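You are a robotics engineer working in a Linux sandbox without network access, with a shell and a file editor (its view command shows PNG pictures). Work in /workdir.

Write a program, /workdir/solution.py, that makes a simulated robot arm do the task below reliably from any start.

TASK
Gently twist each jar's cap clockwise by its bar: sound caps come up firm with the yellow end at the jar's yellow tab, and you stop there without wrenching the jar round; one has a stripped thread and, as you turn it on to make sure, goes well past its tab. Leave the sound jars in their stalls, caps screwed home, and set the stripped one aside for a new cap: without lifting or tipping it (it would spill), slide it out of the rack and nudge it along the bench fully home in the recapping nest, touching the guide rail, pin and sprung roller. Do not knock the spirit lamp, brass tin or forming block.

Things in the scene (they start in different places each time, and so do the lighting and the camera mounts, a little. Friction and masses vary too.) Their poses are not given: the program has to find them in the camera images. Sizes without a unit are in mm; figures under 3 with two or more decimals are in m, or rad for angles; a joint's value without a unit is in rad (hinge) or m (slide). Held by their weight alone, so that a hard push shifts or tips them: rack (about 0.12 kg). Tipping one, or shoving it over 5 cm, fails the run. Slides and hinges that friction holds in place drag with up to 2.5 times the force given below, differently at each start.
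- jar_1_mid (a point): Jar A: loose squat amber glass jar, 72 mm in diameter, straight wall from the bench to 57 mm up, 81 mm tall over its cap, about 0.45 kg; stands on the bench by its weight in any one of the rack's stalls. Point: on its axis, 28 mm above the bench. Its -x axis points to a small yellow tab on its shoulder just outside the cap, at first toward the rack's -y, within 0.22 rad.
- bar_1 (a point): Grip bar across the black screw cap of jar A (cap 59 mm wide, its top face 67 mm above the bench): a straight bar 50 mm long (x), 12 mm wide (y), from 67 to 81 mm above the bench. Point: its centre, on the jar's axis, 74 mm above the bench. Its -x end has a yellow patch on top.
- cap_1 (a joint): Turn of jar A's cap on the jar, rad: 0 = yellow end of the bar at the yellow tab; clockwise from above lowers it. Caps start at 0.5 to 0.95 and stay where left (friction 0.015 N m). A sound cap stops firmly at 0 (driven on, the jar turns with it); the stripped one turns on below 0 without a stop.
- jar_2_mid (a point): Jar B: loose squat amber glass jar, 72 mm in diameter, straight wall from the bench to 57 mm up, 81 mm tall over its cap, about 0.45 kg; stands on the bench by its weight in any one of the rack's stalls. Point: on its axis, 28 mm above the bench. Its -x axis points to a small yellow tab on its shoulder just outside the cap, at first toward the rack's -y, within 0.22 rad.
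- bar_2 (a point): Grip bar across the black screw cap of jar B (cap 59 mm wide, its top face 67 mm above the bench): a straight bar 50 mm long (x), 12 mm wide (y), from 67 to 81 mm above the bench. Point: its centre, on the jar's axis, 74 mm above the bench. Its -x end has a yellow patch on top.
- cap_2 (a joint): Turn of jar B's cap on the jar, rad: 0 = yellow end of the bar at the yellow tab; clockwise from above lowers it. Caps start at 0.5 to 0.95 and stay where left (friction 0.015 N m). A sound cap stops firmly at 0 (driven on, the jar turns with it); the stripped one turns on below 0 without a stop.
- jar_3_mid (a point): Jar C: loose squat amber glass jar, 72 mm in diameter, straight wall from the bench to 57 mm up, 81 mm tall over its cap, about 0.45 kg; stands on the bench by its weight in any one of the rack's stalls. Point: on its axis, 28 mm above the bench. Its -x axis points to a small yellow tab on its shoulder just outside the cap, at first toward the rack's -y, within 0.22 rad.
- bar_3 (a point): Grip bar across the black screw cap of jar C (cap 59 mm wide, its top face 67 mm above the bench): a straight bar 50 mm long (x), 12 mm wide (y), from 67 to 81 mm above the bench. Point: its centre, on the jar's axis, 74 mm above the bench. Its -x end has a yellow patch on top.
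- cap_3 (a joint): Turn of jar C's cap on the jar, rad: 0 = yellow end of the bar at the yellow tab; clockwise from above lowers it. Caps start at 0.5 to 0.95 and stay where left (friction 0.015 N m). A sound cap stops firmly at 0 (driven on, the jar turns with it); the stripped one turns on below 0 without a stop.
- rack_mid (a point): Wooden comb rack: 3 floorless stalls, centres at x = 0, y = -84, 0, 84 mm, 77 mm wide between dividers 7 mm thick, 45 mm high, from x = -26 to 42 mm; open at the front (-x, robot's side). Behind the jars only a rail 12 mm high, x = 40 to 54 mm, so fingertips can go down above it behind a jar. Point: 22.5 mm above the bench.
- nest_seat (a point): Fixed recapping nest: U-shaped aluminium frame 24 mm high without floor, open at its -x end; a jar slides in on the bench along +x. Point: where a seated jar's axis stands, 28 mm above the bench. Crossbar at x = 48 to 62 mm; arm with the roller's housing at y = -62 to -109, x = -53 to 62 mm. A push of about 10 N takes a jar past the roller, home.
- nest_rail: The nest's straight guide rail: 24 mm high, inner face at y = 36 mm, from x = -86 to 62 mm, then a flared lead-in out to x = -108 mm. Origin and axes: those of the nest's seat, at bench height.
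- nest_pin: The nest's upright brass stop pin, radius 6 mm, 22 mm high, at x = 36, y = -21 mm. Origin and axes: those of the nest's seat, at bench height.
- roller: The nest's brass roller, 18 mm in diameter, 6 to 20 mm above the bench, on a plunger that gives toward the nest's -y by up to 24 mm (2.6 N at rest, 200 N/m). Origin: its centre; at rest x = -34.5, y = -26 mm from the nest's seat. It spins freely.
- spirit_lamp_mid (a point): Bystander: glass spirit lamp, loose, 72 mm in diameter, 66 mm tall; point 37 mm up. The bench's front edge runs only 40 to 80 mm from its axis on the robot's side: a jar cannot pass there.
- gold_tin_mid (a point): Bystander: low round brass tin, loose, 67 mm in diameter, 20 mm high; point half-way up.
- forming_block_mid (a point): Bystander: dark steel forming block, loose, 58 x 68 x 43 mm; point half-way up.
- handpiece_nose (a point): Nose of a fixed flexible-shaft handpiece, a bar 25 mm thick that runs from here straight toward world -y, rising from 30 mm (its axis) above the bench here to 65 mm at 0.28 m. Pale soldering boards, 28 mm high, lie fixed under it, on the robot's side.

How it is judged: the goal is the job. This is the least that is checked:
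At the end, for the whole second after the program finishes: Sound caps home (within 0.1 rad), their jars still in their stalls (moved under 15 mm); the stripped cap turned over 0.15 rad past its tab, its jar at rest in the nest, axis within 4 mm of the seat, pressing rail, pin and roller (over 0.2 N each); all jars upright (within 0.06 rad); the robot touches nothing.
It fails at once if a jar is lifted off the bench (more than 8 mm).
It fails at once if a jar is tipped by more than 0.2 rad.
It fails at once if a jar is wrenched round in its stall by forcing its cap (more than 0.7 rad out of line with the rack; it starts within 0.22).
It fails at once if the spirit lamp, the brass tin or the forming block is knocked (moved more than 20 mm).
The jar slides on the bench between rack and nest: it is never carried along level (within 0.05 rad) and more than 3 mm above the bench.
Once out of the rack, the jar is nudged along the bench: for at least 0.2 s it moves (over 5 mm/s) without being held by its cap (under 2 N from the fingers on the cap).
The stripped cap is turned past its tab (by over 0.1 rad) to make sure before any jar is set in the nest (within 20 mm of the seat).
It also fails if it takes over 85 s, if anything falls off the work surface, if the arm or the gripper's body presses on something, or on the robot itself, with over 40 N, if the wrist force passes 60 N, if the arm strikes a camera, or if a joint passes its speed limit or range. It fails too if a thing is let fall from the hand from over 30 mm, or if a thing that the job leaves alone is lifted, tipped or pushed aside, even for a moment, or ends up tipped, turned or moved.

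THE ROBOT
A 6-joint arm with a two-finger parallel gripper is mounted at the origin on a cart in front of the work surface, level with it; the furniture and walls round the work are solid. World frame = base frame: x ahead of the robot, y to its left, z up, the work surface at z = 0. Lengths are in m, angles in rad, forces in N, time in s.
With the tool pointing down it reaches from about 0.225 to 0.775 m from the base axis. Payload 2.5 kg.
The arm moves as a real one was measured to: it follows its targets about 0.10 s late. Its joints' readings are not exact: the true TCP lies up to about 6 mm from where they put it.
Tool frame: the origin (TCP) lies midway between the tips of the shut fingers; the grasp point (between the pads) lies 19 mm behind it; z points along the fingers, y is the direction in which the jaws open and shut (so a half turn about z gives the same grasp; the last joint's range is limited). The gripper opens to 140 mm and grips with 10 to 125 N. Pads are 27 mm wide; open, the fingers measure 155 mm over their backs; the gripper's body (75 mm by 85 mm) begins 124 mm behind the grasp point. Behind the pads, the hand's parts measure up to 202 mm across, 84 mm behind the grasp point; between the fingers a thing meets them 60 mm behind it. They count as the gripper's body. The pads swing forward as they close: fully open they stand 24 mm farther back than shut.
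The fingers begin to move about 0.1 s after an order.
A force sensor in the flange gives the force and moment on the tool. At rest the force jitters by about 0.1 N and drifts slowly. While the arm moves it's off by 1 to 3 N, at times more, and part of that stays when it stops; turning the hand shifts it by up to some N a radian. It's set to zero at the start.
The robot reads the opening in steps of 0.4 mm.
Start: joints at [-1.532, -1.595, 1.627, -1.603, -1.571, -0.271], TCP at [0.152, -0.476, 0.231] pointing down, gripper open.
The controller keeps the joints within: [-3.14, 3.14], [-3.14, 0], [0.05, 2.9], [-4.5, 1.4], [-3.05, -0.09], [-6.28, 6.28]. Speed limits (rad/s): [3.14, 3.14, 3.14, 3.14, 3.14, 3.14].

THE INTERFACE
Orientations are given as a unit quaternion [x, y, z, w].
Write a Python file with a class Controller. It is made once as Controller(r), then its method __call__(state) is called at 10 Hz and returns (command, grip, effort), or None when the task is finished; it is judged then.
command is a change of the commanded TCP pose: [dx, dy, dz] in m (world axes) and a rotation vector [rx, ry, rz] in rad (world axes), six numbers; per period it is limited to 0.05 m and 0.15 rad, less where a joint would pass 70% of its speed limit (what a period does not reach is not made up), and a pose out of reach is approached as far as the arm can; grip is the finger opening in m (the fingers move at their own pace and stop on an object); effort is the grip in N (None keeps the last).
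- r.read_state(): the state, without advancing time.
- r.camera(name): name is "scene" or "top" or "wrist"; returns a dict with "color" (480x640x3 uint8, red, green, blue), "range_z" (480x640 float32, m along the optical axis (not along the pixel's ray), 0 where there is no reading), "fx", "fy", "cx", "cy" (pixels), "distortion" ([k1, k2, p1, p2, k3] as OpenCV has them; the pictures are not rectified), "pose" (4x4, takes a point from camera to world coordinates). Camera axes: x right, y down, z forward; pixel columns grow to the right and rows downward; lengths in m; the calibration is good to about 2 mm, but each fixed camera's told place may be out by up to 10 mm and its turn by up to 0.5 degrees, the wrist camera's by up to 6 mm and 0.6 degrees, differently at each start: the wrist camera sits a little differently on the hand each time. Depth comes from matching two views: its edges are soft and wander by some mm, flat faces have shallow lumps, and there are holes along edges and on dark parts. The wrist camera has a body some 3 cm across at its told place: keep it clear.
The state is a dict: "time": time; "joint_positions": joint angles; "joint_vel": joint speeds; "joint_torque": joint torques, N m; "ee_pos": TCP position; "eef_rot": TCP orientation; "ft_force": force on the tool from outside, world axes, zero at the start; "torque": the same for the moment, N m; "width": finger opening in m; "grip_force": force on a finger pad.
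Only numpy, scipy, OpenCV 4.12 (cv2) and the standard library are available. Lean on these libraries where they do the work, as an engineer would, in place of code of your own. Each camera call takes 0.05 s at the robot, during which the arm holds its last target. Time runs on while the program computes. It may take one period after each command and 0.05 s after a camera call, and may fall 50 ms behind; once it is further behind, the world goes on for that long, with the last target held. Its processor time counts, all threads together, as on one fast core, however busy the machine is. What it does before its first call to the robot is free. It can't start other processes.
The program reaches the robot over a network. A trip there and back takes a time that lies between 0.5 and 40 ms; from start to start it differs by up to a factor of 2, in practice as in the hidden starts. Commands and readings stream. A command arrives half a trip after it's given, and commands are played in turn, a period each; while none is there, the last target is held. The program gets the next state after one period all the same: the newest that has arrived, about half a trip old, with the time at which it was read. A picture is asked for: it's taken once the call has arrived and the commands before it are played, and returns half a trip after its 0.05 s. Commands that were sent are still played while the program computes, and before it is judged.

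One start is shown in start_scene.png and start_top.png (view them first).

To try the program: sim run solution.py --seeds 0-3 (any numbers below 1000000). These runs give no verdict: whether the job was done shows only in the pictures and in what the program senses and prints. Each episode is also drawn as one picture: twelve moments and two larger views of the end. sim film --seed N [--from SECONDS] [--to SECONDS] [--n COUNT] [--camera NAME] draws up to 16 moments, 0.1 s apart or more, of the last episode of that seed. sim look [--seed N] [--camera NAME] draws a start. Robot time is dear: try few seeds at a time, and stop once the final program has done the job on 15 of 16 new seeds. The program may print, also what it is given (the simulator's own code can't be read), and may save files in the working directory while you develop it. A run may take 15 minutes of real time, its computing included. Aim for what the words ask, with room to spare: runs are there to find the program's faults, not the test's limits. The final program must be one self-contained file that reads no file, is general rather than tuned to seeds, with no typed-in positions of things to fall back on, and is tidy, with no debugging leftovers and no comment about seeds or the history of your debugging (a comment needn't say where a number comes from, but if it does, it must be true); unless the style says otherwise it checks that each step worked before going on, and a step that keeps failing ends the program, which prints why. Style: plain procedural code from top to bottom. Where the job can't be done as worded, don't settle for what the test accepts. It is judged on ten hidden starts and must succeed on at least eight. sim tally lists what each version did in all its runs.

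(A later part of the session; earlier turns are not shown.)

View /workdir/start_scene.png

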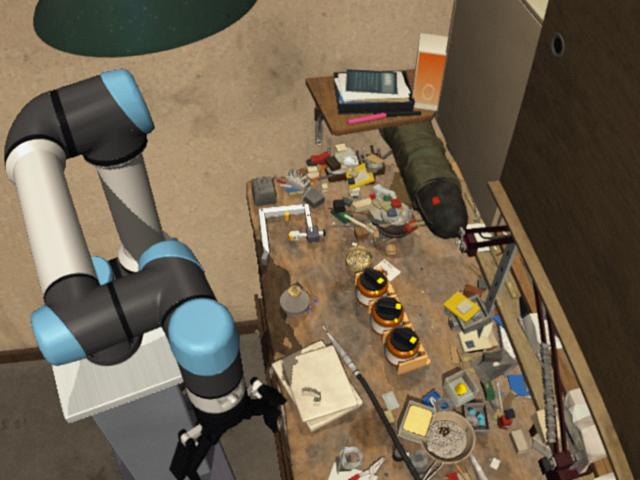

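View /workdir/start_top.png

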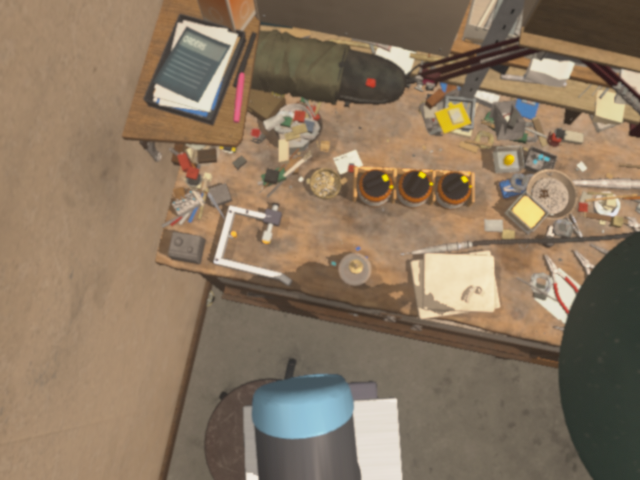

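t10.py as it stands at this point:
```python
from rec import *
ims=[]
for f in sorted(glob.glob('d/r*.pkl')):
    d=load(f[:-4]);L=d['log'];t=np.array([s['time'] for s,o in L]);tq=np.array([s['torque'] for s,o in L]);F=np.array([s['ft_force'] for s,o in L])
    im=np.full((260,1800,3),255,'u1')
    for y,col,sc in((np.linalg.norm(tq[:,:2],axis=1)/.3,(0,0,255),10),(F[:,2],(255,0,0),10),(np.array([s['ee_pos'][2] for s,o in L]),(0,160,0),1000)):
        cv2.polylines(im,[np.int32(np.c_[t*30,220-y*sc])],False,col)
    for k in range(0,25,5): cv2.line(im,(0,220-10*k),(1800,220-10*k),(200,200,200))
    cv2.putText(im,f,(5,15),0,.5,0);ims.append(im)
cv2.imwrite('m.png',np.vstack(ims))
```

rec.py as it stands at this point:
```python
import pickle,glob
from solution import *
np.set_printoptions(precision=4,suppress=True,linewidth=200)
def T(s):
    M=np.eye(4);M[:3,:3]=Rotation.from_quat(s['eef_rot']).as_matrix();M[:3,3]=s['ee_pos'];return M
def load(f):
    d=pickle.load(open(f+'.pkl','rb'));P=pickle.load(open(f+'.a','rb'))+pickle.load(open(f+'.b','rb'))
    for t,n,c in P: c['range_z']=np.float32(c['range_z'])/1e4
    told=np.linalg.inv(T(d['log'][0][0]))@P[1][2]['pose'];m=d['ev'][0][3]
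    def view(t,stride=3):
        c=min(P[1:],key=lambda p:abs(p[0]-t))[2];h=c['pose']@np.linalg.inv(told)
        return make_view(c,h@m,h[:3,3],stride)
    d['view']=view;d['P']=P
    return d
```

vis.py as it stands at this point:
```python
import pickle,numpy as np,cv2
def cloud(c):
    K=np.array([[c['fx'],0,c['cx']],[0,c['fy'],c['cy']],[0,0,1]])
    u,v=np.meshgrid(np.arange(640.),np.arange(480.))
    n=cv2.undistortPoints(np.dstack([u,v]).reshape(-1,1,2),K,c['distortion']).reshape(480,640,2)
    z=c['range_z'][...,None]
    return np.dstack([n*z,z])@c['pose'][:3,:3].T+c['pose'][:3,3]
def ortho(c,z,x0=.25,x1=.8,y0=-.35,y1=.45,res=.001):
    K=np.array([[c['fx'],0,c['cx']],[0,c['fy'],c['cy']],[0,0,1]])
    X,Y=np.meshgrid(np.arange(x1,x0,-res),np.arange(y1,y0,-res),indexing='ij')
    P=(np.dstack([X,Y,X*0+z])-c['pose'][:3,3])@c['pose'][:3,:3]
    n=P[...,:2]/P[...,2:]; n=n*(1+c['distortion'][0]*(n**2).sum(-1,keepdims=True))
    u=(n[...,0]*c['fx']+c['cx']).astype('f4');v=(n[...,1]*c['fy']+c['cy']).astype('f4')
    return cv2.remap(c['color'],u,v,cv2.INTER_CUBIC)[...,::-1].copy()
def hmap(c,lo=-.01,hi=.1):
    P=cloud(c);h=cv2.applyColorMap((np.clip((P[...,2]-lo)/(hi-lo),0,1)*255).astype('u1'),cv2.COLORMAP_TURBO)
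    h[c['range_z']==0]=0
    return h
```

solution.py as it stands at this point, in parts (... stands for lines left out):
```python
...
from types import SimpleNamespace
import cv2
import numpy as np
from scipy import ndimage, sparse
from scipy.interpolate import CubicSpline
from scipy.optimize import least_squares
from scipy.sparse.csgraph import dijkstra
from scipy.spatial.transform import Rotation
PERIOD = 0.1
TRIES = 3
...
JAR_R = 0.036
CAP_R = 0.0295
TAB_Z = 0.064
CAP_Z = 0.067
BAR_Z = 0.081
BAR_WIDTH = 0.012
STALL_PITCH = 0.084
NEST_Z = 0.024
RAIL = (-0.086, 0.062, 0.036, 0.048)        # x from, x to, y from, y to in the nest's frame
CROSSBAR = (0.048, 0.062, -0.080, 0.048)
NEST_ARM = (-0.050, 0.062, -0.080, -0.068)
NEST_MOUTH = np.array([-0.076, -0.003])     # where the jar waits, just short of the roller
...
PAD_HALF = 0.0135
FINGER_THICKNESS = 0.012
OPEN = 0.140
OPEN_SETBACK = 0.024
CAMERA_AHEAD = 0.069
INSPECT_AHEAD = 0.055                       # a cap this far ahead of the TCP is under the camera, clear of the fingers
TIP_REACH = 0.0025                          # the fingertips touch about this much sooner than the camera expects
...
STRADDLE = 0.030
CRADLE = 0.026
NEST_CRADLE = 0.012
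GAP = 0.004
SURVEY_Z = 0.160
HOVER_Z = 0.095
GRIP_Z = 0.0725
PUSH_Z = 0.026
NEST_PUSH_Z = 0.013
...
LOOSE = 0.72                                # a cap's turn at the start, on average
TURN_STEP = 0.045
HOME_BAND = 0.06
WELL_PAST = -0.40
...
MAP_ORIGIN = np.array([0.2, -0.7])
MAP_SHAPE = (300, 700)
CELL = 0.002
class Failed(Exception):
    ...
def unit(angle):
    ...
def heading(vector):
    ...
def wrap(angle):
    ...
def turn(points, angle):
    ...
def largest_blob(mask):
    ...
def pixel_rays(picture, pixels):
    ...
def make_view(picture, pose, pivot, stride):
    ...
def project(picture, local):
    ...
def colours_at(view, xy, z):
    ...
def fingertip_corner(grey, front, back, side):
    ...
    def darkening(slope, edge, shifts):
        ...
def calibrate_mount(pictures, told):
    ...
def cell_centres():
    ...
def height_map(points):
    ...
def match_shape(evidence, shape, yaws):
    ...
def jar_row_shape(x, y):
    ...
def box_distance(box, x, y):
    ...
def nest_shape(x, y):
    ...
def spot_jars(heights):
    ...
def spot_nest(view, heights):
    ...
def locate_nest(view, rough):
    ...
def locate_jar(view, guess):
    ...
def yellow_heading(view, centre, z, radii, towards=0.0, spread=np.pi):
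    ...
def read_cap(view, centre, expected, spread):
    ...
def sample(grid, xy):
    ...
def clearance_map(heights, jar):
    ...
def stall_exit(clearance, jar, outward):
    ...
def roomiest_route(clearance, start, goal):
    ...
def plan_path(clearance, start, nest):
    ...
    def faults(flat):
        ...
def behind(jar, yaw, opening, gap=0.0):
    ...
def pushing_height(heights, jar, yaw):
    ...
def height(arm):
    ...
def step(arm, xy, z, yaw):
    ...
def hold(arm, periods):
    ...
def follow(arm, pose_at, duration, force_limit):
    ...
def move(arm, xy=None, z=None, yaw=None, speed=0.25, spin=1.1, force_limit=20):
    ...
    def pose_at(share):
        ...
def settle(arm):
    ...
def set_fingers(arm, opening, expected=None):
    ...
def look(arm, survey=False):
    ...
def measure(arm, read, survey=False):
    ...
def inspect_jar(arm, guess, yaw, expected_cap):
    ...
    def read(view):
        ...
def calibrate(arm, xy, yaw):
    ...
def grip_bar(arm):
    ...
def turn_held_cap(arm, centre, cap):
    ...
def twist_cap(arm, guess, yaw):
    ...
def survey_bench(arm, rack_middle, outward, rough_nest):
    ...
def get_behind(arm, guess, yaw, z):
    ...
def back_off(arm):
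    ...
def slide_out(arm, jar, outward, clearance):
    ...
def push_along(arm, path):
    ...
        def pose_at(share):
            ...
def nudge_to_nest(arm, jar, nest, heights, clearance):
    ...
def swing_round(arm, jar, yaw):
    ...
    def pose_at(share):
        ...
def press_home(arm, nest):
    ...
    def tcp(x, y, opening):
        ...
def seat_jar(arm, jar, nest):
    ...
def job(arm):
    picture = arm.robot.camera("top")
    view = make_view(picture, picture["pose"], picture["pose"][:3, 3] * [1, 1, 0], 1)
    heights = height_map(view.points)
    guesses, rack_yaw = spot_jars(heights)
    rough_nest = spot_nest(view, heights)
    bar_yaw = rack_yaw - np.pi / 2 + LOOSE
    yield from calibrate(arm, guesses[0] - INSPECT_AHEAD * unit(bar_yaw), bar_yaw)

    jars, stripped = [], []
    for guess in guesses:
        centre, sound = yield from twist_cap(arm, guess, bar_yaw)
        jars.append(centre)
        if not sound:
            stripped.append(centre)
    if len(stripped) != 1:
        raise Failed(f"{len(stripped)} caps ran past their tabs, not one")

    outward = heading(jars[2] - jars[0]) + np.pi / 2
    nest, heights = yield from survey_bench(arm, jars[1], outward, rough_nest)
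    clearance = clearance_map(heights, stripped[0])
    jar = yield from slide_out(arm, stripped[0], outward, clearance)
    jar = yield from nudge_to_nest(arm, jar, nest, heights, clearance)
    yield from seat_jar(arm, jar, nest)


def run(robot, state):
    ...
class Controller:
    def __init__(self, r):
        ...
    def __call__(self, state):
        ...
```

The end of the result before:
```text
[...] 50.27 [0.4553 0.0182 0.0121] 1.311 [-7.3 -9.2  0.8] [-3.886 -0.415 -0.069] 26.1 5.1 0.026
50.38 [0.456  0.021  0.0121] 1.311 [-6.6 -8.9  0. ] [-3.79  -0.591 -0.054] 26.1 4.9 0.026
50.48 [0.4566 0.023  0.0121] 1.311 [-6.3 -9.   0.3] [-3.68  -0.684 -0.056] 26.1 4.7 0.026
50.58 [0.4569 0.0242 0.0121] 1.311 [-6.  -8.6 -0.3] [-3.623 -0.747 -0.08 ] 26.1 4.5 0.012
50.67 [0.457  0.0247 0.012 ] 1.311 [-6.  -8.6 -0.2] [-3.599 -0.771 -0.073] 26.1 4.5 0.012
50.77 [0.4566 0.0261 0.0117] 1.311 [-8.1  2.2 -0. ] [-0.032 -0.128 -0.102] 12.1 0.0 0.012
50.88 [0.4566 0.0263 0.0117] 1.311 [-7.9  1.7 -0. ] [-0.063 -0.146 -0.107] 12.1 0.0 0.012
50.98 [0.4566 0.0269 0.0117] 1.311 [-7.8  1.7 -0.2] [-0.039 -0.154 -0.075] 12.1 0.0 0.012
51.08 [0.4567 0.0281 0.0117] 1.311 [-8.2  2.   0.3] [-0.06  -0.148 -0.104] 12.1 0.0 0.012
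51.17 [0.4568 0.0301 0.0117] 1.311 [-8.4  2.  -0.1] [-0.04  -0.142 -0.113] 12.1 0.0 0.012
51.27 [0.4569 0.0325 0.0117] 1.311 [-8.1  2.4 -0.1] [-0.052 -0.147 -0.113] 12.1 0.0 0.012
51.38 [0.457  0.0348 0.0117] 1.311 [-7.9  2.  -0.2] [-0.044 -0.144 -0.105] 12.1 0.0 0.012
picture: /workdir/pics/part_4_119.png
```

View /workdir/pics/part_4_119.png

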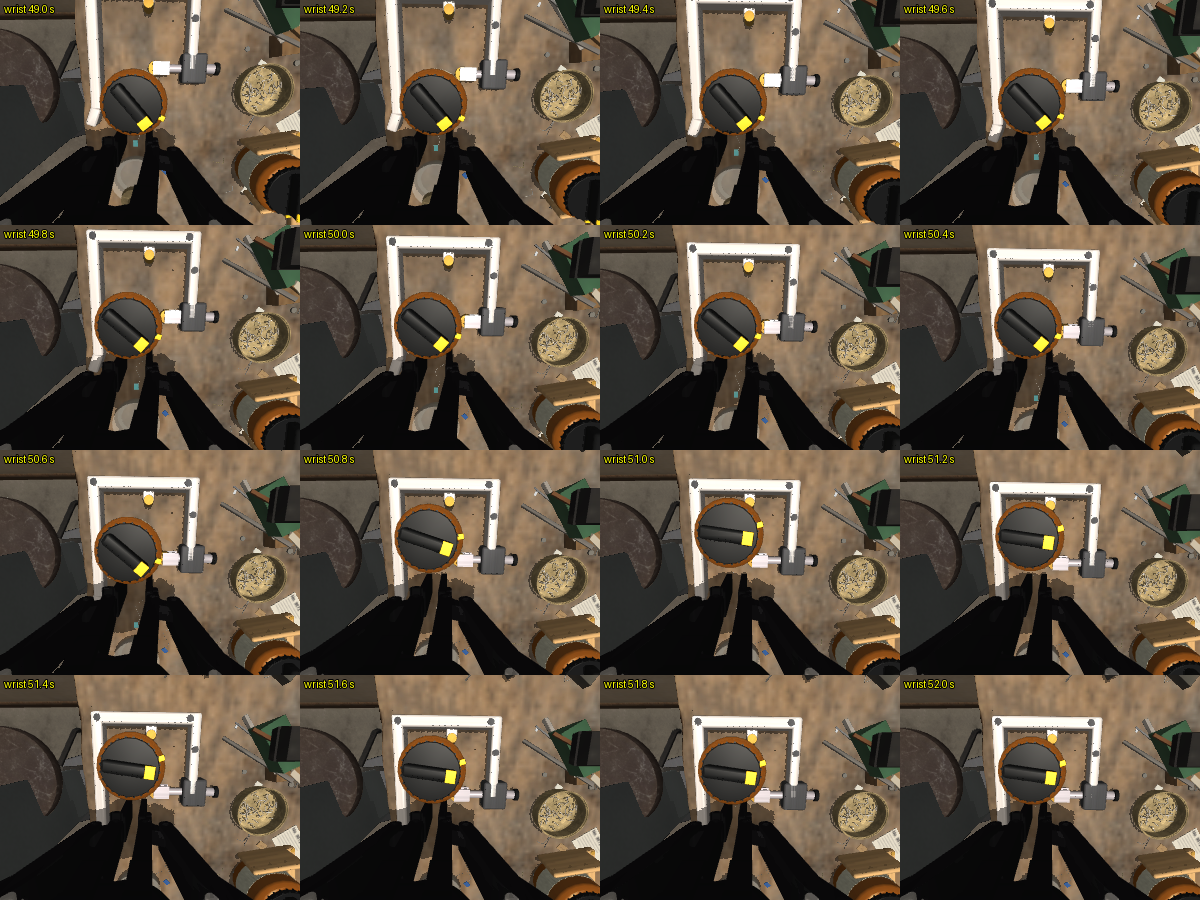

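```bash
cd /workdir; rm d/r*; cat solution.py wrapper.txt | sed 's/^    outward = heading/    stripped=[jars[0]]\n    outward = heading/' > far.py; sim run far.py --seeds 3,106 | grep -v -e read_cap -e 'cap s'; python3 t10.py; sed -n '1,70p;370,700p' solution.py; awk 'length>120' solution.py
```

View /workdir/m.png

```text
seed 3: ran (59.51 s, 0.51 s of it while the program computed)
  peaks (forces smoothed over 0.04 s; joint_speed as a share of its limit): {'wrist_N': 11.25, 'joint_speed': 0.43}
  printed:
      2.5 calibrate_mount [0.0005 0.0006 0.0036]
      3.1 locate_jar (array([ 0.5782, -0.3176]), array([-5.8, 14.4]), np.float64(-0.0045))
      8.9 locate_jar (array([ 0.5786, -0.3177]), array([ 0.4, -0.1]), np.float64(-0.0045))
      10.1 locate_jar (array([ 0.5831, -0.2343]), array([-0.9, 13.7]), np.float64(-0.0044))
      18.3 locate_jar (array([ 0.5833, -0.2353]), array([ 0.2, -0.9]), np.float64(-0.0044))
      20.1 locate_jar (array([ 0.5842, -0.1496]), array([ 0.2, 14.4]), np.float64(-0.0044))
      26.1 locate_jar (array([ 0.5845, -0.1503]), array([ 0.4, -0.7]), np.float64(-0.0044))
      28.0 locate_nest (namespace(seat=array([0.4519, 0.1377]), yaw=np.float64(1.4621873838785644)), namespace(seat=array([0.456, 0.132]), yaw=np.float64(1.458407346410211)))
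      31.3 locate_jar (array([ 0.578 , -0.3188]), array([-0.7, -1.1]), np.float64(-0.0045))
      35.0 locate_jar (array([ 0.504 , -0.3147]), array([0.3, 0.3]), np.float64(-0.0044))
      36.2 plan_path (np.float64(0.39), np.float64(0.0019))
      36.2 pushing_height 0.026
      38.3 locate_jar (array([ 0.5041, -0.314 ]), array([0.2, 0.7]), np.float64(-0.0044))
      43.1 locate_jar (array([ 0.4982, -0.1854]), array([ 0.1, -0.2]), np.float64(-0.0043))
      46.1 locate_jar (array([ 0.5004, -0.0562]), array([ 0.4, -0.1]), np.float64(-0.0042))
      49.2 locate_jar (array([0.4469, 0.0617]), array([ 0.3, -0.1]), np.float64(-0.0043))
      57.8 locate_jar (array([0.4511, 0.1412]), array([-0.7,  3.5]), np.float64(-0.0042))
      58.1 locate_nest (namespace(seat=array([0.4512, 0.1398]), yaw=np.float64(1.4621086121800877)), namespace(seat=array([0.4519, 0.1377]), yaw=np.float64(1.4621873838785644)))
    jar seated 1.5 mm from the seat, its cap at -0.007 rad
    done
    d/r247917
seed 106: stopped at 30.84 s: the arm or the gripper's body pressed on something with over 40 N (arm wrist2 on cabinet_doors_c0) (30.84 s, 0.28 s of it while the program computed)
  peaks (forces smoothed over 0.04 s; joint_speed as a share of its limit): {'wrist_N': 2.97, 'joint_speed': 0.43}
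  printed:
      2.5 calibrate_mount [-0.0001  0.0001  0.003 ]
      3.1 locate_jar (array([ 0.5936, -0.3288]), array([ 1.6, 11.2]), np.float64(-0.0043))
      9.2 locate_jar (array([ 0.5938, -0.3296]), array([ 0.2, -0.8]), np.float64(-0.0044))
      10.8 locate_jar (array([ 0.5949, -0.2451]), array([ 2.9, 10.9]), np.float64(-0.0043))
      16.8 locate_jar (array([ 0.5951, -0.2457]), array([ 0.2, -0.6]), np.float64(-0.0044))
      18.3 locate_jar (array([ 0.6013, -0.1612]), array([ 9.3, 10.8]), np.float64(-0.0042))
      26.4 locate_jar (array([ 0.6016, -0.1624]), array([ 0.2, -1.2]), np.float64(-0.0044))
      27.9 locate_nest (namespace(seat=array([0.4539, 0.0986]), yaw=np.float64(1.3409123457246646)), namespace(seat=array([0.452, 0.092]), yaw=np.float64(1.3584073464102104)))
seed 3 drawn, picture: /workdir/pics/film_29_3.png
seed 106 drawn, picture: /workdir/pics/film_29_106.png
2 run
"""Twist three jar caps home, then nudge the jar with the stripped cap into the recapping nest.

The top camera says roughly where to look; the wrist camera, calibrated on the fingertips, does the measuring.
A cap is sound if its bar stays at the tab while the hand turns a little further, and stripped if it runs on.
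The jar is never held on its way: it is pushed, cradled between the edges of the slightly parted fingers.

The steps are generators that yield one command per period. The hand always points down, and its yaw is the
heading of the tool's x axis, the side the wrist camera is on. Heights are measured from the bench.
"""
from types import SimpleNamespace

import cv2
import numpy as np
from scipy import ndimage, sparse
from scipy.interpolate import CubicSpline
from scipy.optimize import least_squares
from scipy.sparse.csgraph import dijkstra
from scipy.spatial.transform import Rotation

PERIOD = 0.1
TRIES = 3

# The things (m).
JAR_R = 0.036
CAP_R = 0.0295
TAB_Z = 0.064
CAP_Z = 0.067
BAR_Z = 0.081
BAR_WIDTH = 0.012
STALL_PITCH = 0.084
NEST_Z = 0.024
RAIL = (-0.086, 0.062, 0.036, 0.048)        # x from, x to, y from, y to in the nest's frame
CROSSBAR = (0.048, 0.062, -0.080, 0.048)
NEST_ARM = (-0.050, 0.062, -0.080, -0.068)
NEST_MOUTH = np.array([-0.076, -0.003])     # where the jar waits, just short of the roller

# The hand (m).
PAD_HALF = 0.0135
FINGER_THICKNESS = 0.012
OPEN = 0.140
OPEN_SETBACK = 0.024
CAMERA_AHEAD = 0.069
INSPECT_AHEAD = 0.055                       # a cap this far ahead of the TCP is under the camera, clear of the fingers
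TIP_REACH = 0.0025                          # the fingertips touch about this much sooner than the camera expects

# Finger openings, the gap kept to a jar that is not being pushed, and fingertip heights (m).
STRADDLE = 0.030
CRADLE = 0.026
NEST_CRADLE = 0.012
GAP = 0.004
SURVEY_Z = 0.160
HOVER_Z = 0.095
GRIP_Z = 0.0725
PUSH_Z = 0.026
NEST_PUSH_Z = 0.013

# Turning a cap (rad).
LOOSE = 0.72                                # a cap's turn at the start, on average
TURN_STEP = 0.045
HOME_BAND = 0.06
WELL_PAST = -0.40

# The maps cover the part of the arm's reach that lies ahead of it (m).
MAP_ORIGIN = np.array([0.2, -0.7])
MAP_SHAPE = (300, 700)
CELL = 0.002


class Failed(Exception):
    """A step did not work."""
        raise Failed("the way to the nest is too narrow for the jar")
    points = np.vstack([start, inner, goal])
    distances = np.r_[0, np.cumsum(np.linalg.norm(np.diff(points, axis=0), axis=1))]
    return CubicSpline(distances, points, bc_type="natural")


def behind(jar, yaw, opening, gap=0.0):
    """Where the TCP is when both fingers, parted by the opening, stand a gap short of the jar's wall."""
    return jar - unit(yaw) * (PAD_HALF + np.sqrt(JAR_R ** 2 - opening ** 2 / 4) + gap)


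def pushing_height(heights, jar, yaw):
    """Height at which the fingertips clear whatever lies behind the jar."""
    half = CRADLE / 2 + FINGER_THICKNESS
    footprint = np.mgrid[-PAD_HALF - 0.002:0.004:CELL, -half:half:CELL].reshape(2, -1).T
    highest = sample(np.nan_to_num(heights), behind(jar, yaw, CRADLE, GAP) + turn(footprint, yaw)).max()
    if highest > 0.036:
        raise Failed("there is no room for the fingers behind the jar")
    return max(PUSH_Z, highest + 0.004)


# ---------------------------------------------------------------- moving the arm

def height(arm):
    return arm.target[2] - arm.bench_z


def step(arm, xy, z, yaw):
    """Command a pose for one period."""
    target = np.r_[xy, z + arm.bench_z]
    spin = wrap(yaw - arm.yaw)
    command = np.r_[target - arm.target, 0, 0, spin]
    arm.target, arm.yaw = target, arm.yaw + spin
    arm.state = yield command, arm.opening, 15.0


def hold(arm, periods):
    for _ in range(periods):
        yield from step(arm, arm.target[:2], height(arm), arm.yaw)


def follow(arm, pose_at, duration, force_limit):
    """Run through pose_at(0..1), easing in and out; stop if the force on the hand changes by over the limit."""
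    periods = max(2, int(np.ceil(duration / PERIOD)))
    ramp = np.minimum(np.arange(periods) + 0.5, np.arange(periods, 0, -1) - 0.5).clip(max=min(4, periods / 3))
    rest, first_yaw = arm.state["ft_force"], arm.yaw
    for share in np.cumsum(ramp) / ramp.sum():
        yield from step(arm, *pose_at(share))
        drift = 5 * abs(arm.yaw - first_yaw)
        if np.linalg.norm(arm.state["ft_force"] - rest) > force_limit + drift:
            raise Failed("the hand ran into something")


def move(arm, xy=None, z=None, yaw=None, speed=0.25, spin=1.1, force_limit=20):
    """Move in a straight line; what is not given stays as it is."""
    start = np.r_[arm.target[:2], height(arm), arm.yaw]
    change = np.r_[np.zeros(2) if xy is None else xy - start[:2],
                   0 if z is None else z - start[2],
                   0 if yaw is None else wrap(yaw - start[3])]

    def pose_at(share):
        pose = start + share * change
        return pose[:2], pose[2], pose[3]

    duration = max(np.linalg.norm(change[:3]) / speed, abs(change[3]) / spin)
    yield from follow(arm, pose_at, duration + min(0.4, duration), force_limit)


def settle(arm):
    """Wait until the arm has caught up with its target."""
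    yield from hold(arm, 2)
    for _ in range(6):
        if np.abs(arm.state["joint_vel"]).max() < 0.02:
            return
        yield from hold(arm, 1)


def set_fingers(arm, opening, expected=None):
    """Order an opening and wait until the fingers are there, or at the width expected of what they close on."""
    arm.opening = opening
    for _ in range(20):
        if abs(arm.state["width"] - (expected or opening)) < 0.002:
            return
        yield from hold(arm, 1)
    raise Failed(f"the fingers stand at {1000 * arm.state['width']:.0f} mm, not {1000 * (expected or opening):.0f}")


def look(arm, survey=False):
    """A levelled wrist view. A survey is taken from high up, in full detail and with the hand blanked out."""
    yield from settle(arm)
    picture = arm.robot.camera("wrist")
    if survey:
        depth = picture["range_z"]
        hand = cv2.dilate(np.uint8((depth > 0) & (depth < 0.24)), np.ones((25, 25), np.uint8))
        picture = dict(picture, range_z=np.where(hand, 0, depth))
    hand_pose = picture["pose"] @ np.linalg.inv(arm.told_mount)
    view = make_view(picture, hand_pose @ arm.mount, hand_pose[:3, 3], 1 if survey else 3)
    arm.bench_z = view.bench_z + TIP_REACH
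    return view


def measure(arm, read, survey=False):
    """What read() makes of a wrist view; a picture that it cannot read is taken again."""
    for tries_left in reversed(range(TRIES)):
        try:
            return read((yield from look(arm, survey)))
        except Failed:
            if not tries_left:
                raise


def inspect_jar(arm, guess, yaw, expected_cap):
    """From above, with the jar under the camera: its axis, its bar's heading and its cap's turn."""
    def read(view):
        centre = locate_jar(view, guess)
        return centre, *read_cap(view, centre, expected_cap, 0.7)

    yield from move(arm, guess - INSPECT_AHEAD * unit(yaw), HOVER_Z, yaw)
    return (yield from measure(arm, read))


# ---------------------------------------------------------------- the job

def calibrate(arm, xy, yaw):
    """Go to the work with the hand open, and calibrate the wrist camera on pictures from both ends of the way."""
    hand_pose = np.eye(4)
    hand_pose[:3, :3] = Rotation.from_quat(arm.state["eef_rot"]).as_matrix()
    hand_pose[:3, 3] = arm.state["ee_pos"]
    pictures = [arm.robot.camera("wrist")]
    arm.told_mount = np.linalg.inv(hand_pose) @ pictures[0]["pose"]
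    yield from move(arm, xy, 0.13, yaw, speed=0.3)
    yield from settle(arm)
    pictures.append(arm.robot.camera("wrist"))
    arm.mount = calibrate_mount(pictures, arm.told_mount)


def grip_bar(arm):
    """Close on the bar, then give way sideways until the hand no longer leans on the jar."""
    yield from settle(arm)
    rest = arm.state["ft_force"][:2]
    yield from set_fingers(arm, 0.0, expected=BAR_WIDTH)
    for _ in range(8):
        give = np.clip(0.00005 * (arm.state["ft_force"][:2] - rest), -0.0003, 0.0003)
        yield from step(arm, arm.target[:2] + give, GRIP_Z, arm.yaw)


def turn_held_cap(arm, centre, cap):
    """Turn the held cap to its tab and on in small steps, until it comes up firm or is well past. True if firm."""
    for _ in range(11):
        if cap > -2 * HOME_BAND:
            stroke = max(cap - TURN_STEP, TURN_STEP)
        else:
            stroke = max(cap - WELL_PAST, 0) + TURN_STEP
        before = cap
        yield from move(arm, yaw=arm.yaw - stroke, spin=0.7)
        _, cap = yield from measure(arm, lambda view: read_cap(view, centre, before - stroke, 0.45))
        if cap < WELL_PAST:
            return False
        if abs(cap) < HOME_BAND and before - cap < 0.35 * TURN_STEP:
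            return True
    raise Failed(f"a cap neither comes home nor runs on: it stands at {cap:.2f} rad")


def twist_cap(arm, guess, yaw):
    """Twist one jar's cap, let go and check the outcome. Returns the jar's axis and whether its cap is sound."""
    arm.opening = STRADDLE
    centre, bar, cap = yield from inspect_jar(arm, guess, yaw, LOOSE)
    for _ in range(TRIES):
        yield from move(arm, centre, BAR_Z + 0.009, bar)
        yield from set_fingers(arm, STRADDLE)
        yield from move(arm, z=GRIP_Z, speed=0.06, force_limit=12)
        yield from grip_bar(arm)
        sound = yield from turn_held_cap(arm, centre, cap)
        yield from set_fingers(arm, STRADDLE)
        yield from move(arm, z=HOVER_Z)
        before = centre
        centre, bar, cap = yield from inspect_jar(arm, centre, arm.yaw, 0 if sound else WELL_PAST)
        if abs(cap) < HOME_BAND if sound else cap < WELL_PAST + 0.1:
            print(f"cap {'sound' if sound else 'stripped'}, left at {cap:+.3f} rad; "
                  f"its jar moved {1000 * np.linalg.norm(centre - before):.1f} mm")
            return centre, sound
    raise Failed(f"a cap does not stay as it was turned: it stands at {cap:.2f} rad")


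def survey_bench(arm, rack_middle, outward, rough_nest):
    """Look over the nest and the strip in front of the rack. Returns the nest's pose and a height map."""
    arm.opening = CRADLE
    over_nest = rough_nest.seat + turn([-0.02, 0], rough_nest.yaw)
    yield from move(arm, over_nest - (CAMERA_AHEAD + 0.015) * unit(outward), SURVEY_Z, outward)
    nest, points = yield from measure(arm, lambda view: (locate_nest(view, rough_nest), view.points), survey=True)
    yield from move(arm, rack_middle + (STALL_PITCH - CAMERA_AHEAD) * unit(outward))
    view = yield from look(arm, survey=True)
    return nest, height_map(np.vstack([points, view.points]))


def get_behind(arm, guess, yaw, z):
    """Lower the fingers just behind the jar, ready to push it along the yaw. Returns the jar's axis."""
    arm.opening = CRADLE
    yield from move(arm, behind(guess, yaw, CRADLE, GAP), HOVER_Z, yaw)
    jar = yield from measure(arm, lambda view: locate_jar(view, guess))
    yield from move(arm, behind(jar, yaw, CRADLE, GAP))
    yield from set_fingers(arm, CRADLE)
    yield from move(arm, z=z, speed=0.09, force_limit=12)
    return jar


def back_off(arm):
    """Take the fingers off the jar's wall and lift them clear."""
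    yield from move(arm, arm.target[:2] - GAP * unit(arm.yaw), speed=0.03, force_limit=40)
    yield from move(arm, z=HOVER_Z, speed=0.15)


def slide_out(arm, jar, outward, clearance):
    """Push the jar straight out of its stall to the middle of the strip in front. Returns its axis."""
    goal = stall_exit(clearance, jar, outward)
    for _ in range(TRIES):
        yield from get_behind(arm, jar, outward, PUSH_Z)
        yield from move(arm, behind(goal, outward, CRADLE), speed=0.05, force_limit=15)
        jar = yield from measure(arm, lambda view: locate_jar(view, goal))
        yield from back_off(arm)
        if abs((jar - goal) @ unit(outward)) < 0.004:
            return jar
    raise Failed("the jar does not come out of its stall")


def push_along(arm, path):
    """Nudge the jar along the path, checking after each leg that it is still cradled. Returns its axis."""
    z = height(arm)
    yield from move(arm, behind(path(0), arm.yaw, CRADLE), speed=0.03, force_limit=15)
    marks = np.linspace(0, path.x[-1], int(np.ceil(path.x[-1] / 0.14)) + 1)
    for first, last in zip(marks, marks[1:]):
        def pose_at(share):
            distance = first + share * (last - first)
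            yaw = heading(path(distance, 1))
            return behind(path(distance), yaw, CRADLE), z, yaw

        yield from follow(arm, pose_at, (last - first) / 0.055 + 0.4, force_limit=15)
        jar = yield from measure(arm, lambda view: locate_jar(view, path(last)))
        if np.linalg.norm(jar - path(last)) > 0.005:
            break
    return jar


def nudge_to_nest(arm, jar, nest, heights, clearance):
    """Bring the jar to the nest's mouth; the fingers stay behind it. Returns its axis."""
    for _ in range(TRIES):
        path = plan_path(clearance, jar, nest)
        yaw = heading(path(0, 1))
        yield from get_behind(arm, jar, yaw, pushing_height(heights, jar, yaw))
        jar = yield from push_along(arm, path)
        if np.linalg.norm(jar - path(path.x[-1])) < 0.005:
            return jar
        yield from back_off(arm)
    raise Failed("the jar keeps slipping off the fingers")


def swing_round(arm, jar, yaw):
    """Take the fingers round the jar, just clear of its wall, until they would push it along the yaw."""
    yield from move(arm, behind(jar, arm.yaw, CRADLE, GAP), speed=0.05)
    z, first, change = height(arm), arm.yaw, wrap(yaw - arm.yaw)

    def pose_at(share):
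        return behind(jar, first + share * change, CRADLE, GAP), z, first + share * change

    yield from follow(arm, pose_at, abs(change) + 0.2, force_limit=12)


def press_home(arm, nest):
    """Push the jar past the roller, then creep on until the pin is felt. True if it was."""
    def tcp(x, y, opening):
        return behind(nest.seat + turn([x, y], nest.yaw), nest.yaw, opening)

    yield from settle(arm)
    rest = arm.state["ft_force"]
    # Off centre, so that the finger on the rail's side does the pushing and does not wedge the jar against the rail.
    yield from move(arm, tcp(-0.018, -0.003, CRADLE), speed=0.035, force_limit=30)
    # The fingers close up to fit between rail and roller.
    yield from set_fingers(arm, NEST_CRADLE)
    yield from move(arm, tcp(-0.002, 0, NEST_CRADLE), speed=0.03, force_limit=30)
    yield from settle(arm)
    for x in np.arange(-0.002, 0.009, 0.0004):
        yield from step(arm, tcp(x, 0, NEST_CRADLE), NEST_PUSH_Z, nest.yaw)
        if (rest - arm.state["ft_force"])[:2] @ unit(nest.yaw) > 8:
            return True
    return False


def seat_jar(arm, jar, nest):
    """Push the jar home from the nest's mouth, low down so that it does not tip, and check that it sits."""
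    for _ in range(TRIES):
        yield from swing_round(arm, jar, nest.yaw)
        yield from set_fingers(arm, CRADLE)
        yield from move(arm, z=NEST_PUSH_Z, speed=0.07, force_limit=12)
        felt = yield from press_home(arm, nest)
        yield from back_off(arm)
        jar, _, cap = yield from inspect_jar(arm, nest.seat, nest.yaw, WELL_PAST)
        nest = yield from measure(arm, lambda view: locate_nest(view, nest))
        miss = np.linalg.norm(jar - nest.seat)
        if felt and miss < 0.003:
            print(f"jar seated {1000 * miss:.1f} mm from the seat, its cap at {cap:+.3f} rad")
            return
        jar = nest.seat + turn(NEST_MOUTH, nest.yaw)
    raise Failed(f"the jar does not go home: it stands {1000 * miss:.1f} mm from the seat")


def job(arm):
    picture = arm.robot.camera("top")
    view = make_view(picture, picture["pose"], picture["pose"][:3, 3] * [1, 1, 0], 1)
    heights = height_map(view.points)
    guesses, rack_yaw = spot_jars(heights)
    rough_nest = spot_nest(view, heights)
    bar_yaw = rack_yaw - np.pi / 2 + LOOSE
    yield from calibrate(arm, guesses[0] - INSPECT_AHEAD * unit(bar_yaw), bar_yaw)

    jars, stripped = [], []
    for guess in guesses:
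        centre, sound = yield from twist_cap(arm, guess, bar_yaw)
        jars.append(centre)
        if not sound:
            stripped.append(centre)
    if len(stripped) != 1:
        raise Failed(f"{len(stripped)} caps ran past their tabs, not one")

    outward = heading(jars[2] - jars[0]) + np.pi / 2
    nest, heights = yield from survey_bench(arm, jars[1], outward, rough_nest)
    clearance = clearance_map(heights, stripped[0])
    jar = yield from slide_out(arm, stripped[0], outward, clearance)
    jar = yield from nudge_to_nest(arm, jar, nest, heights, clearance)
    yield from seat_jar(arm, jar, nest)
```

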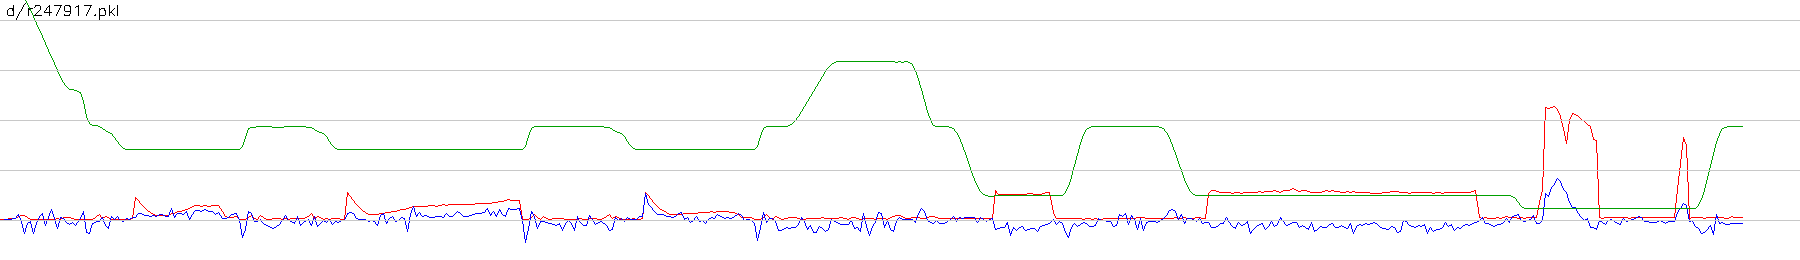

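```bash
cd /workdir; cat > t11.py <<'E'
from rec import *
import vis
d=pickle.load(open('d/s0.pkl','rb'))
im=np.full((900,1400,3),255,'u1')
for n in('top','scene'):
    P=vis.cloud(d[n])[d[n]['range_z']>0];P=P[(P[:,2]>.15)&(P[:,2]<.8)&(P[:,0]>.45)];P=P[np.argsort(-P[:,2])]
    u=((.5-P[:,1])*1000).astype(int);v=((1.2-P[:,0])*1000).astype(int);k=(u>=0)&(u<1399)&(v>=0)&(v<899)
    c=cv2.applyColorMap(np.uint8(P[k,2]/.8*255),cv2.COLORMAP_TURBO)[:,0]
    for a in(0,1):
        for b in(0,1): im[v[k]+a,u[k]+b]=c
for x in np.arange(.4,1.2,.1): cv2.line(im,(0,int((1.2-x)*1000)),(1400,int((1.2-x)*1000)),(150,)*3);cv2.putText(im,'%.1f'%x,(0,int((1.2-x)*1000)),0,.5,0)
for y in np.arange(-.8,.5,.1): cv2.line(im,(int((.5-y)*1000),0),(int((.5-y)*1000),900),(150,)*3);cv2.putText(im,'%.1f'%y,(int((.5-y)*1000),890),0,.5,0)
for i in range(9): cv2.putText(im,'z%.1f'%(i/10),(100+60*i,850),0,.6,[int(a) for a in cv2.applyColorMap(np.uint8([[i/8*255]]),cv2.COLORMAP_TURBO)[0,0]],2)
cv2.imwrite('m.png',im)
E
python3 t11.py
```

View /workdir/m.png

View /workdir/pics/film_29_106.png

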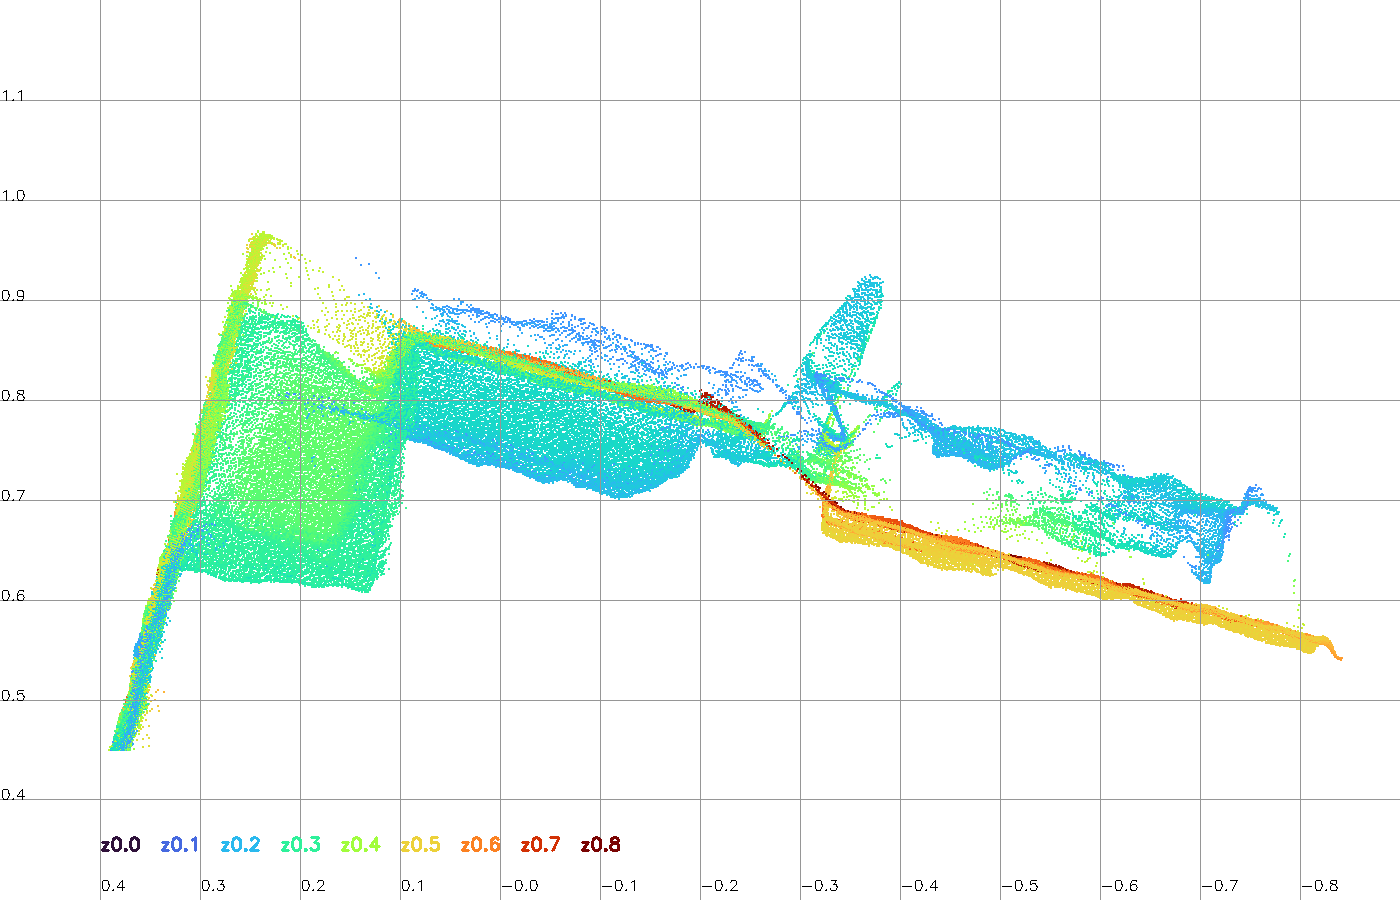

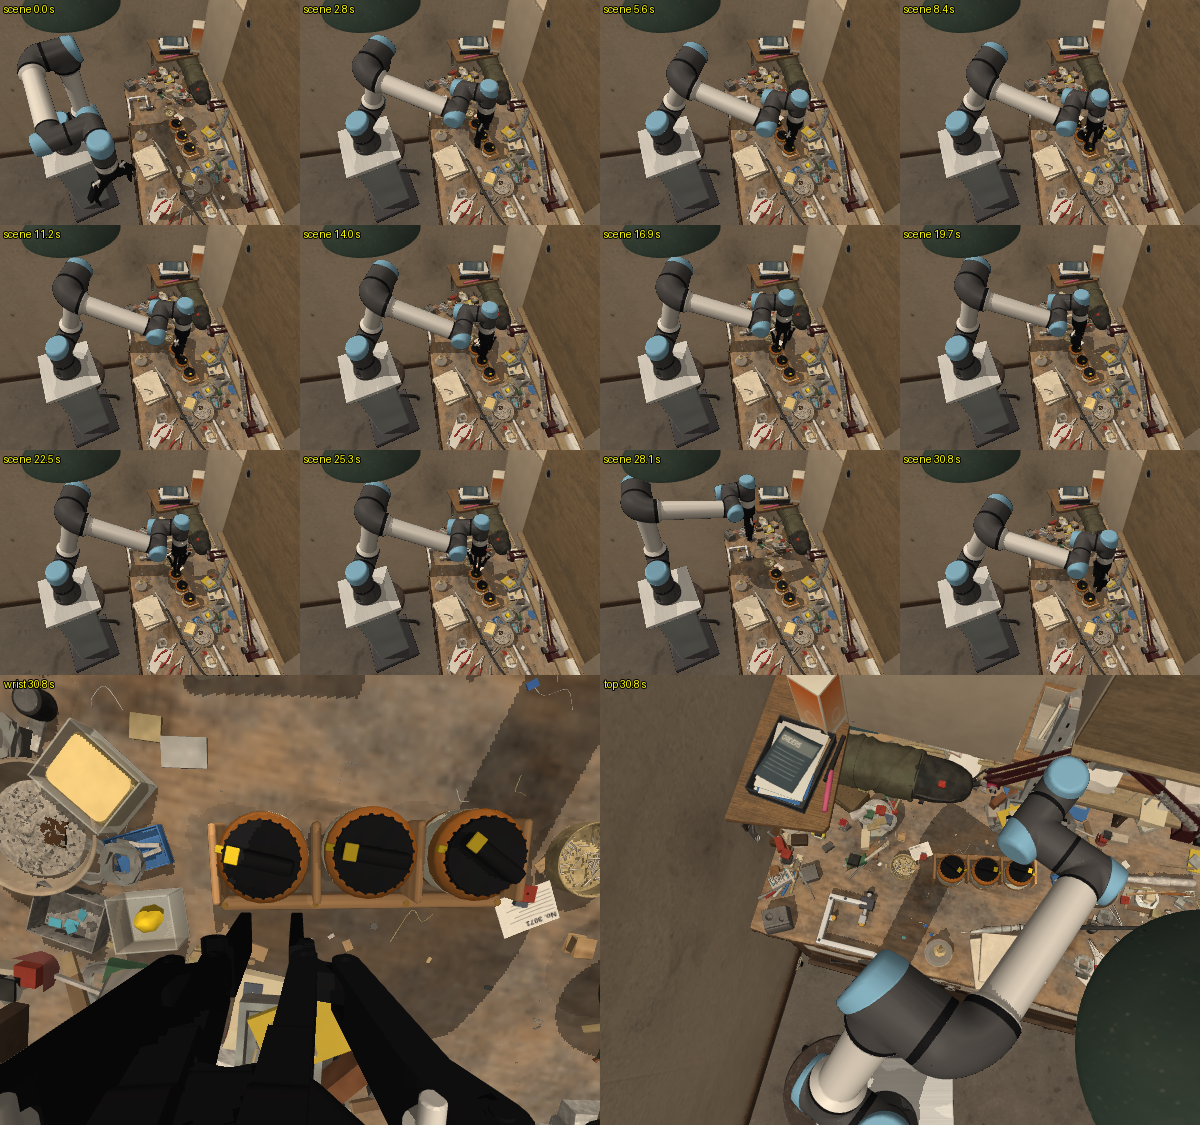

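```bash
cd /workdir; cat > t12.py <<'E'
from rec import *
import vis
S=[]
for k in (0,1):
    d=pickle.load(open(f'd/s{k}.pkl','rb'))
    for n in('top','scene'): S.append((f'{k}{n}',make_view(d[n],d[n]['pose'],d[n]['pose'][:3,3]*[1,1,0],1).points))
    S.append((f'{k}wrist',np.vstack([vis.cloud(c)[c['range_z']>.05] for c,s in d['v']])))
for n,P in S:
    P=P[P[:,0]>(.69 if 'wrist' in n else .6)];print(n)
    for y in(-.1,-.14,-.2,-.25,-.33):
        Q=P[abs(P[:,1]-y)<.03]
        print('  y',y,[round(float(np.sort(q)[8]),3) if len(q:=Q[(Q[:,2]>z)&(Q[:,2]<z+.05),0])>9 else None for z in np.arange(.1,.6,.05)])
E
python3 t12.py
```

```text
0top
  y -0.1 [0.731, 0.711, 0.704, 0.742, 0.797, 0.796, 0.797, None, None, None]
  y -0.14 [0.732, 0.711, 0.704, 0.746, 0.785, 0.785, 0.786, None, None, None]
  y -0.2 [0.792, 0.746, 0.732, 0.776, 0.77, 0.769, 0.77, 0.773, None, None]
  y -0.25 [0.7, 0.793, 0.737, 0.736, 0.763, 0.764, 0.765, 0.766, None, None]
  y -0.33 [0.692, 0.751, 0.748, 0.733, 0.72, 0.711, 0.701, 0.663, 0.659, 0.669]
0scene
  y -0.1 [0.858, 0.722, 0.716, 0.744, 0.809, 0.814, 0.811, 0.81, 0.811, 0.81]
  y -0.14 [0.794, 0.725, 0.715, 0.743, 0.8, 0.802, 0.803, 0.802, 0.8, 0.799]
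  y -0.2 [0.812, 0.75, 0.726, 0.789, 0.784, 0.782, 0.785, 0.782, 0.783, 0.782]
  y -0.25 [0.8, 0.784, 0.743, 0.748, 0.763, 0.766, 0.766, 0.757, 0.769, 0.768]
  y -0.33 [0.703, 0.761, 0.761, 0.763, 0.733, 0.724, None, 0.679, 0.671, 0.682]
0wrist
  y -0.1 [0.742, None, None, None, None, None, None, None, None, None]
  y -0.14 [0.731, 0.714, None, None, None, None, None, None, None, None]
  y -0.2 [None, 0.72, None, None, None, None, None, None, None, None]
  y -0.25 [0.694, None, None, None, None, None, None, None, None, None]
  y -0.33 [0.702, None, None, None, None, None, None, None, None, None]
1top
  y -0.1 [0.729, 0.711, 0.706, 0.744, 0.798, 0.801, 0.796, 0.797, None, None]
  y -0.14 [0.739, 0.709, 0.704, 0.744, 0.786, 0.786, 0.788, 0.785, None, None]
  y -0.2 [0.801, 0.719, 0.711, 0.766, 0.765, 0.765, 0.765, 0.769, 0.771, None]
  y -0.25 [0.754, 0.74, 0.728, 0.735, 0.761, 0.761, 0.762, 0.761, 0.764, None]
  y -0.33 [0.69, 0.748, 0.743, 0.725, 0.71, 0.703, 0.691, 0.662, 0.658, 0.668]
1scene
  y -0.1 [0.844, 0.713, 0.707, 0.768, 0.791, 0.793, 0.797, 0.792, 0.795, 0.8]
  y -0.14 [0.83, 0.709, 0.702, 0.753, 0.78, 0.783, 0.786, 0.784, 0.781, 0.789]
  y -0.2 [None, 0.725, 0.707, 0.775, 0.769, 0.766, 0.766, 0.771, 0.769, 0.77]
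  y -0.25 [0.785, 0.741, 0.725, 0.728, 0.756, 0.754, 0.747, 0.748, 0.747, 0.744]
  y -0.33 [0.685, 0.75, 0.749, 0.751, 0.712, 0.705, None, 0.663, 0.66, 0.669]
1wrist
  y -0.1 [None, None, None, None, None, None, None, None, None, None]
  y -0.14 [0.738, 0.716, None, None, None, None, None, None, None, None]
  y -0.2 [None, 0.717, 0.723, None, None, None, None, None, None, None]
  y -0.25 [0.788, None, None, None, None, None, None, None, None, None]
  y -0.33 [0.705, None, None, None, None, None, None, None, None, None]
```

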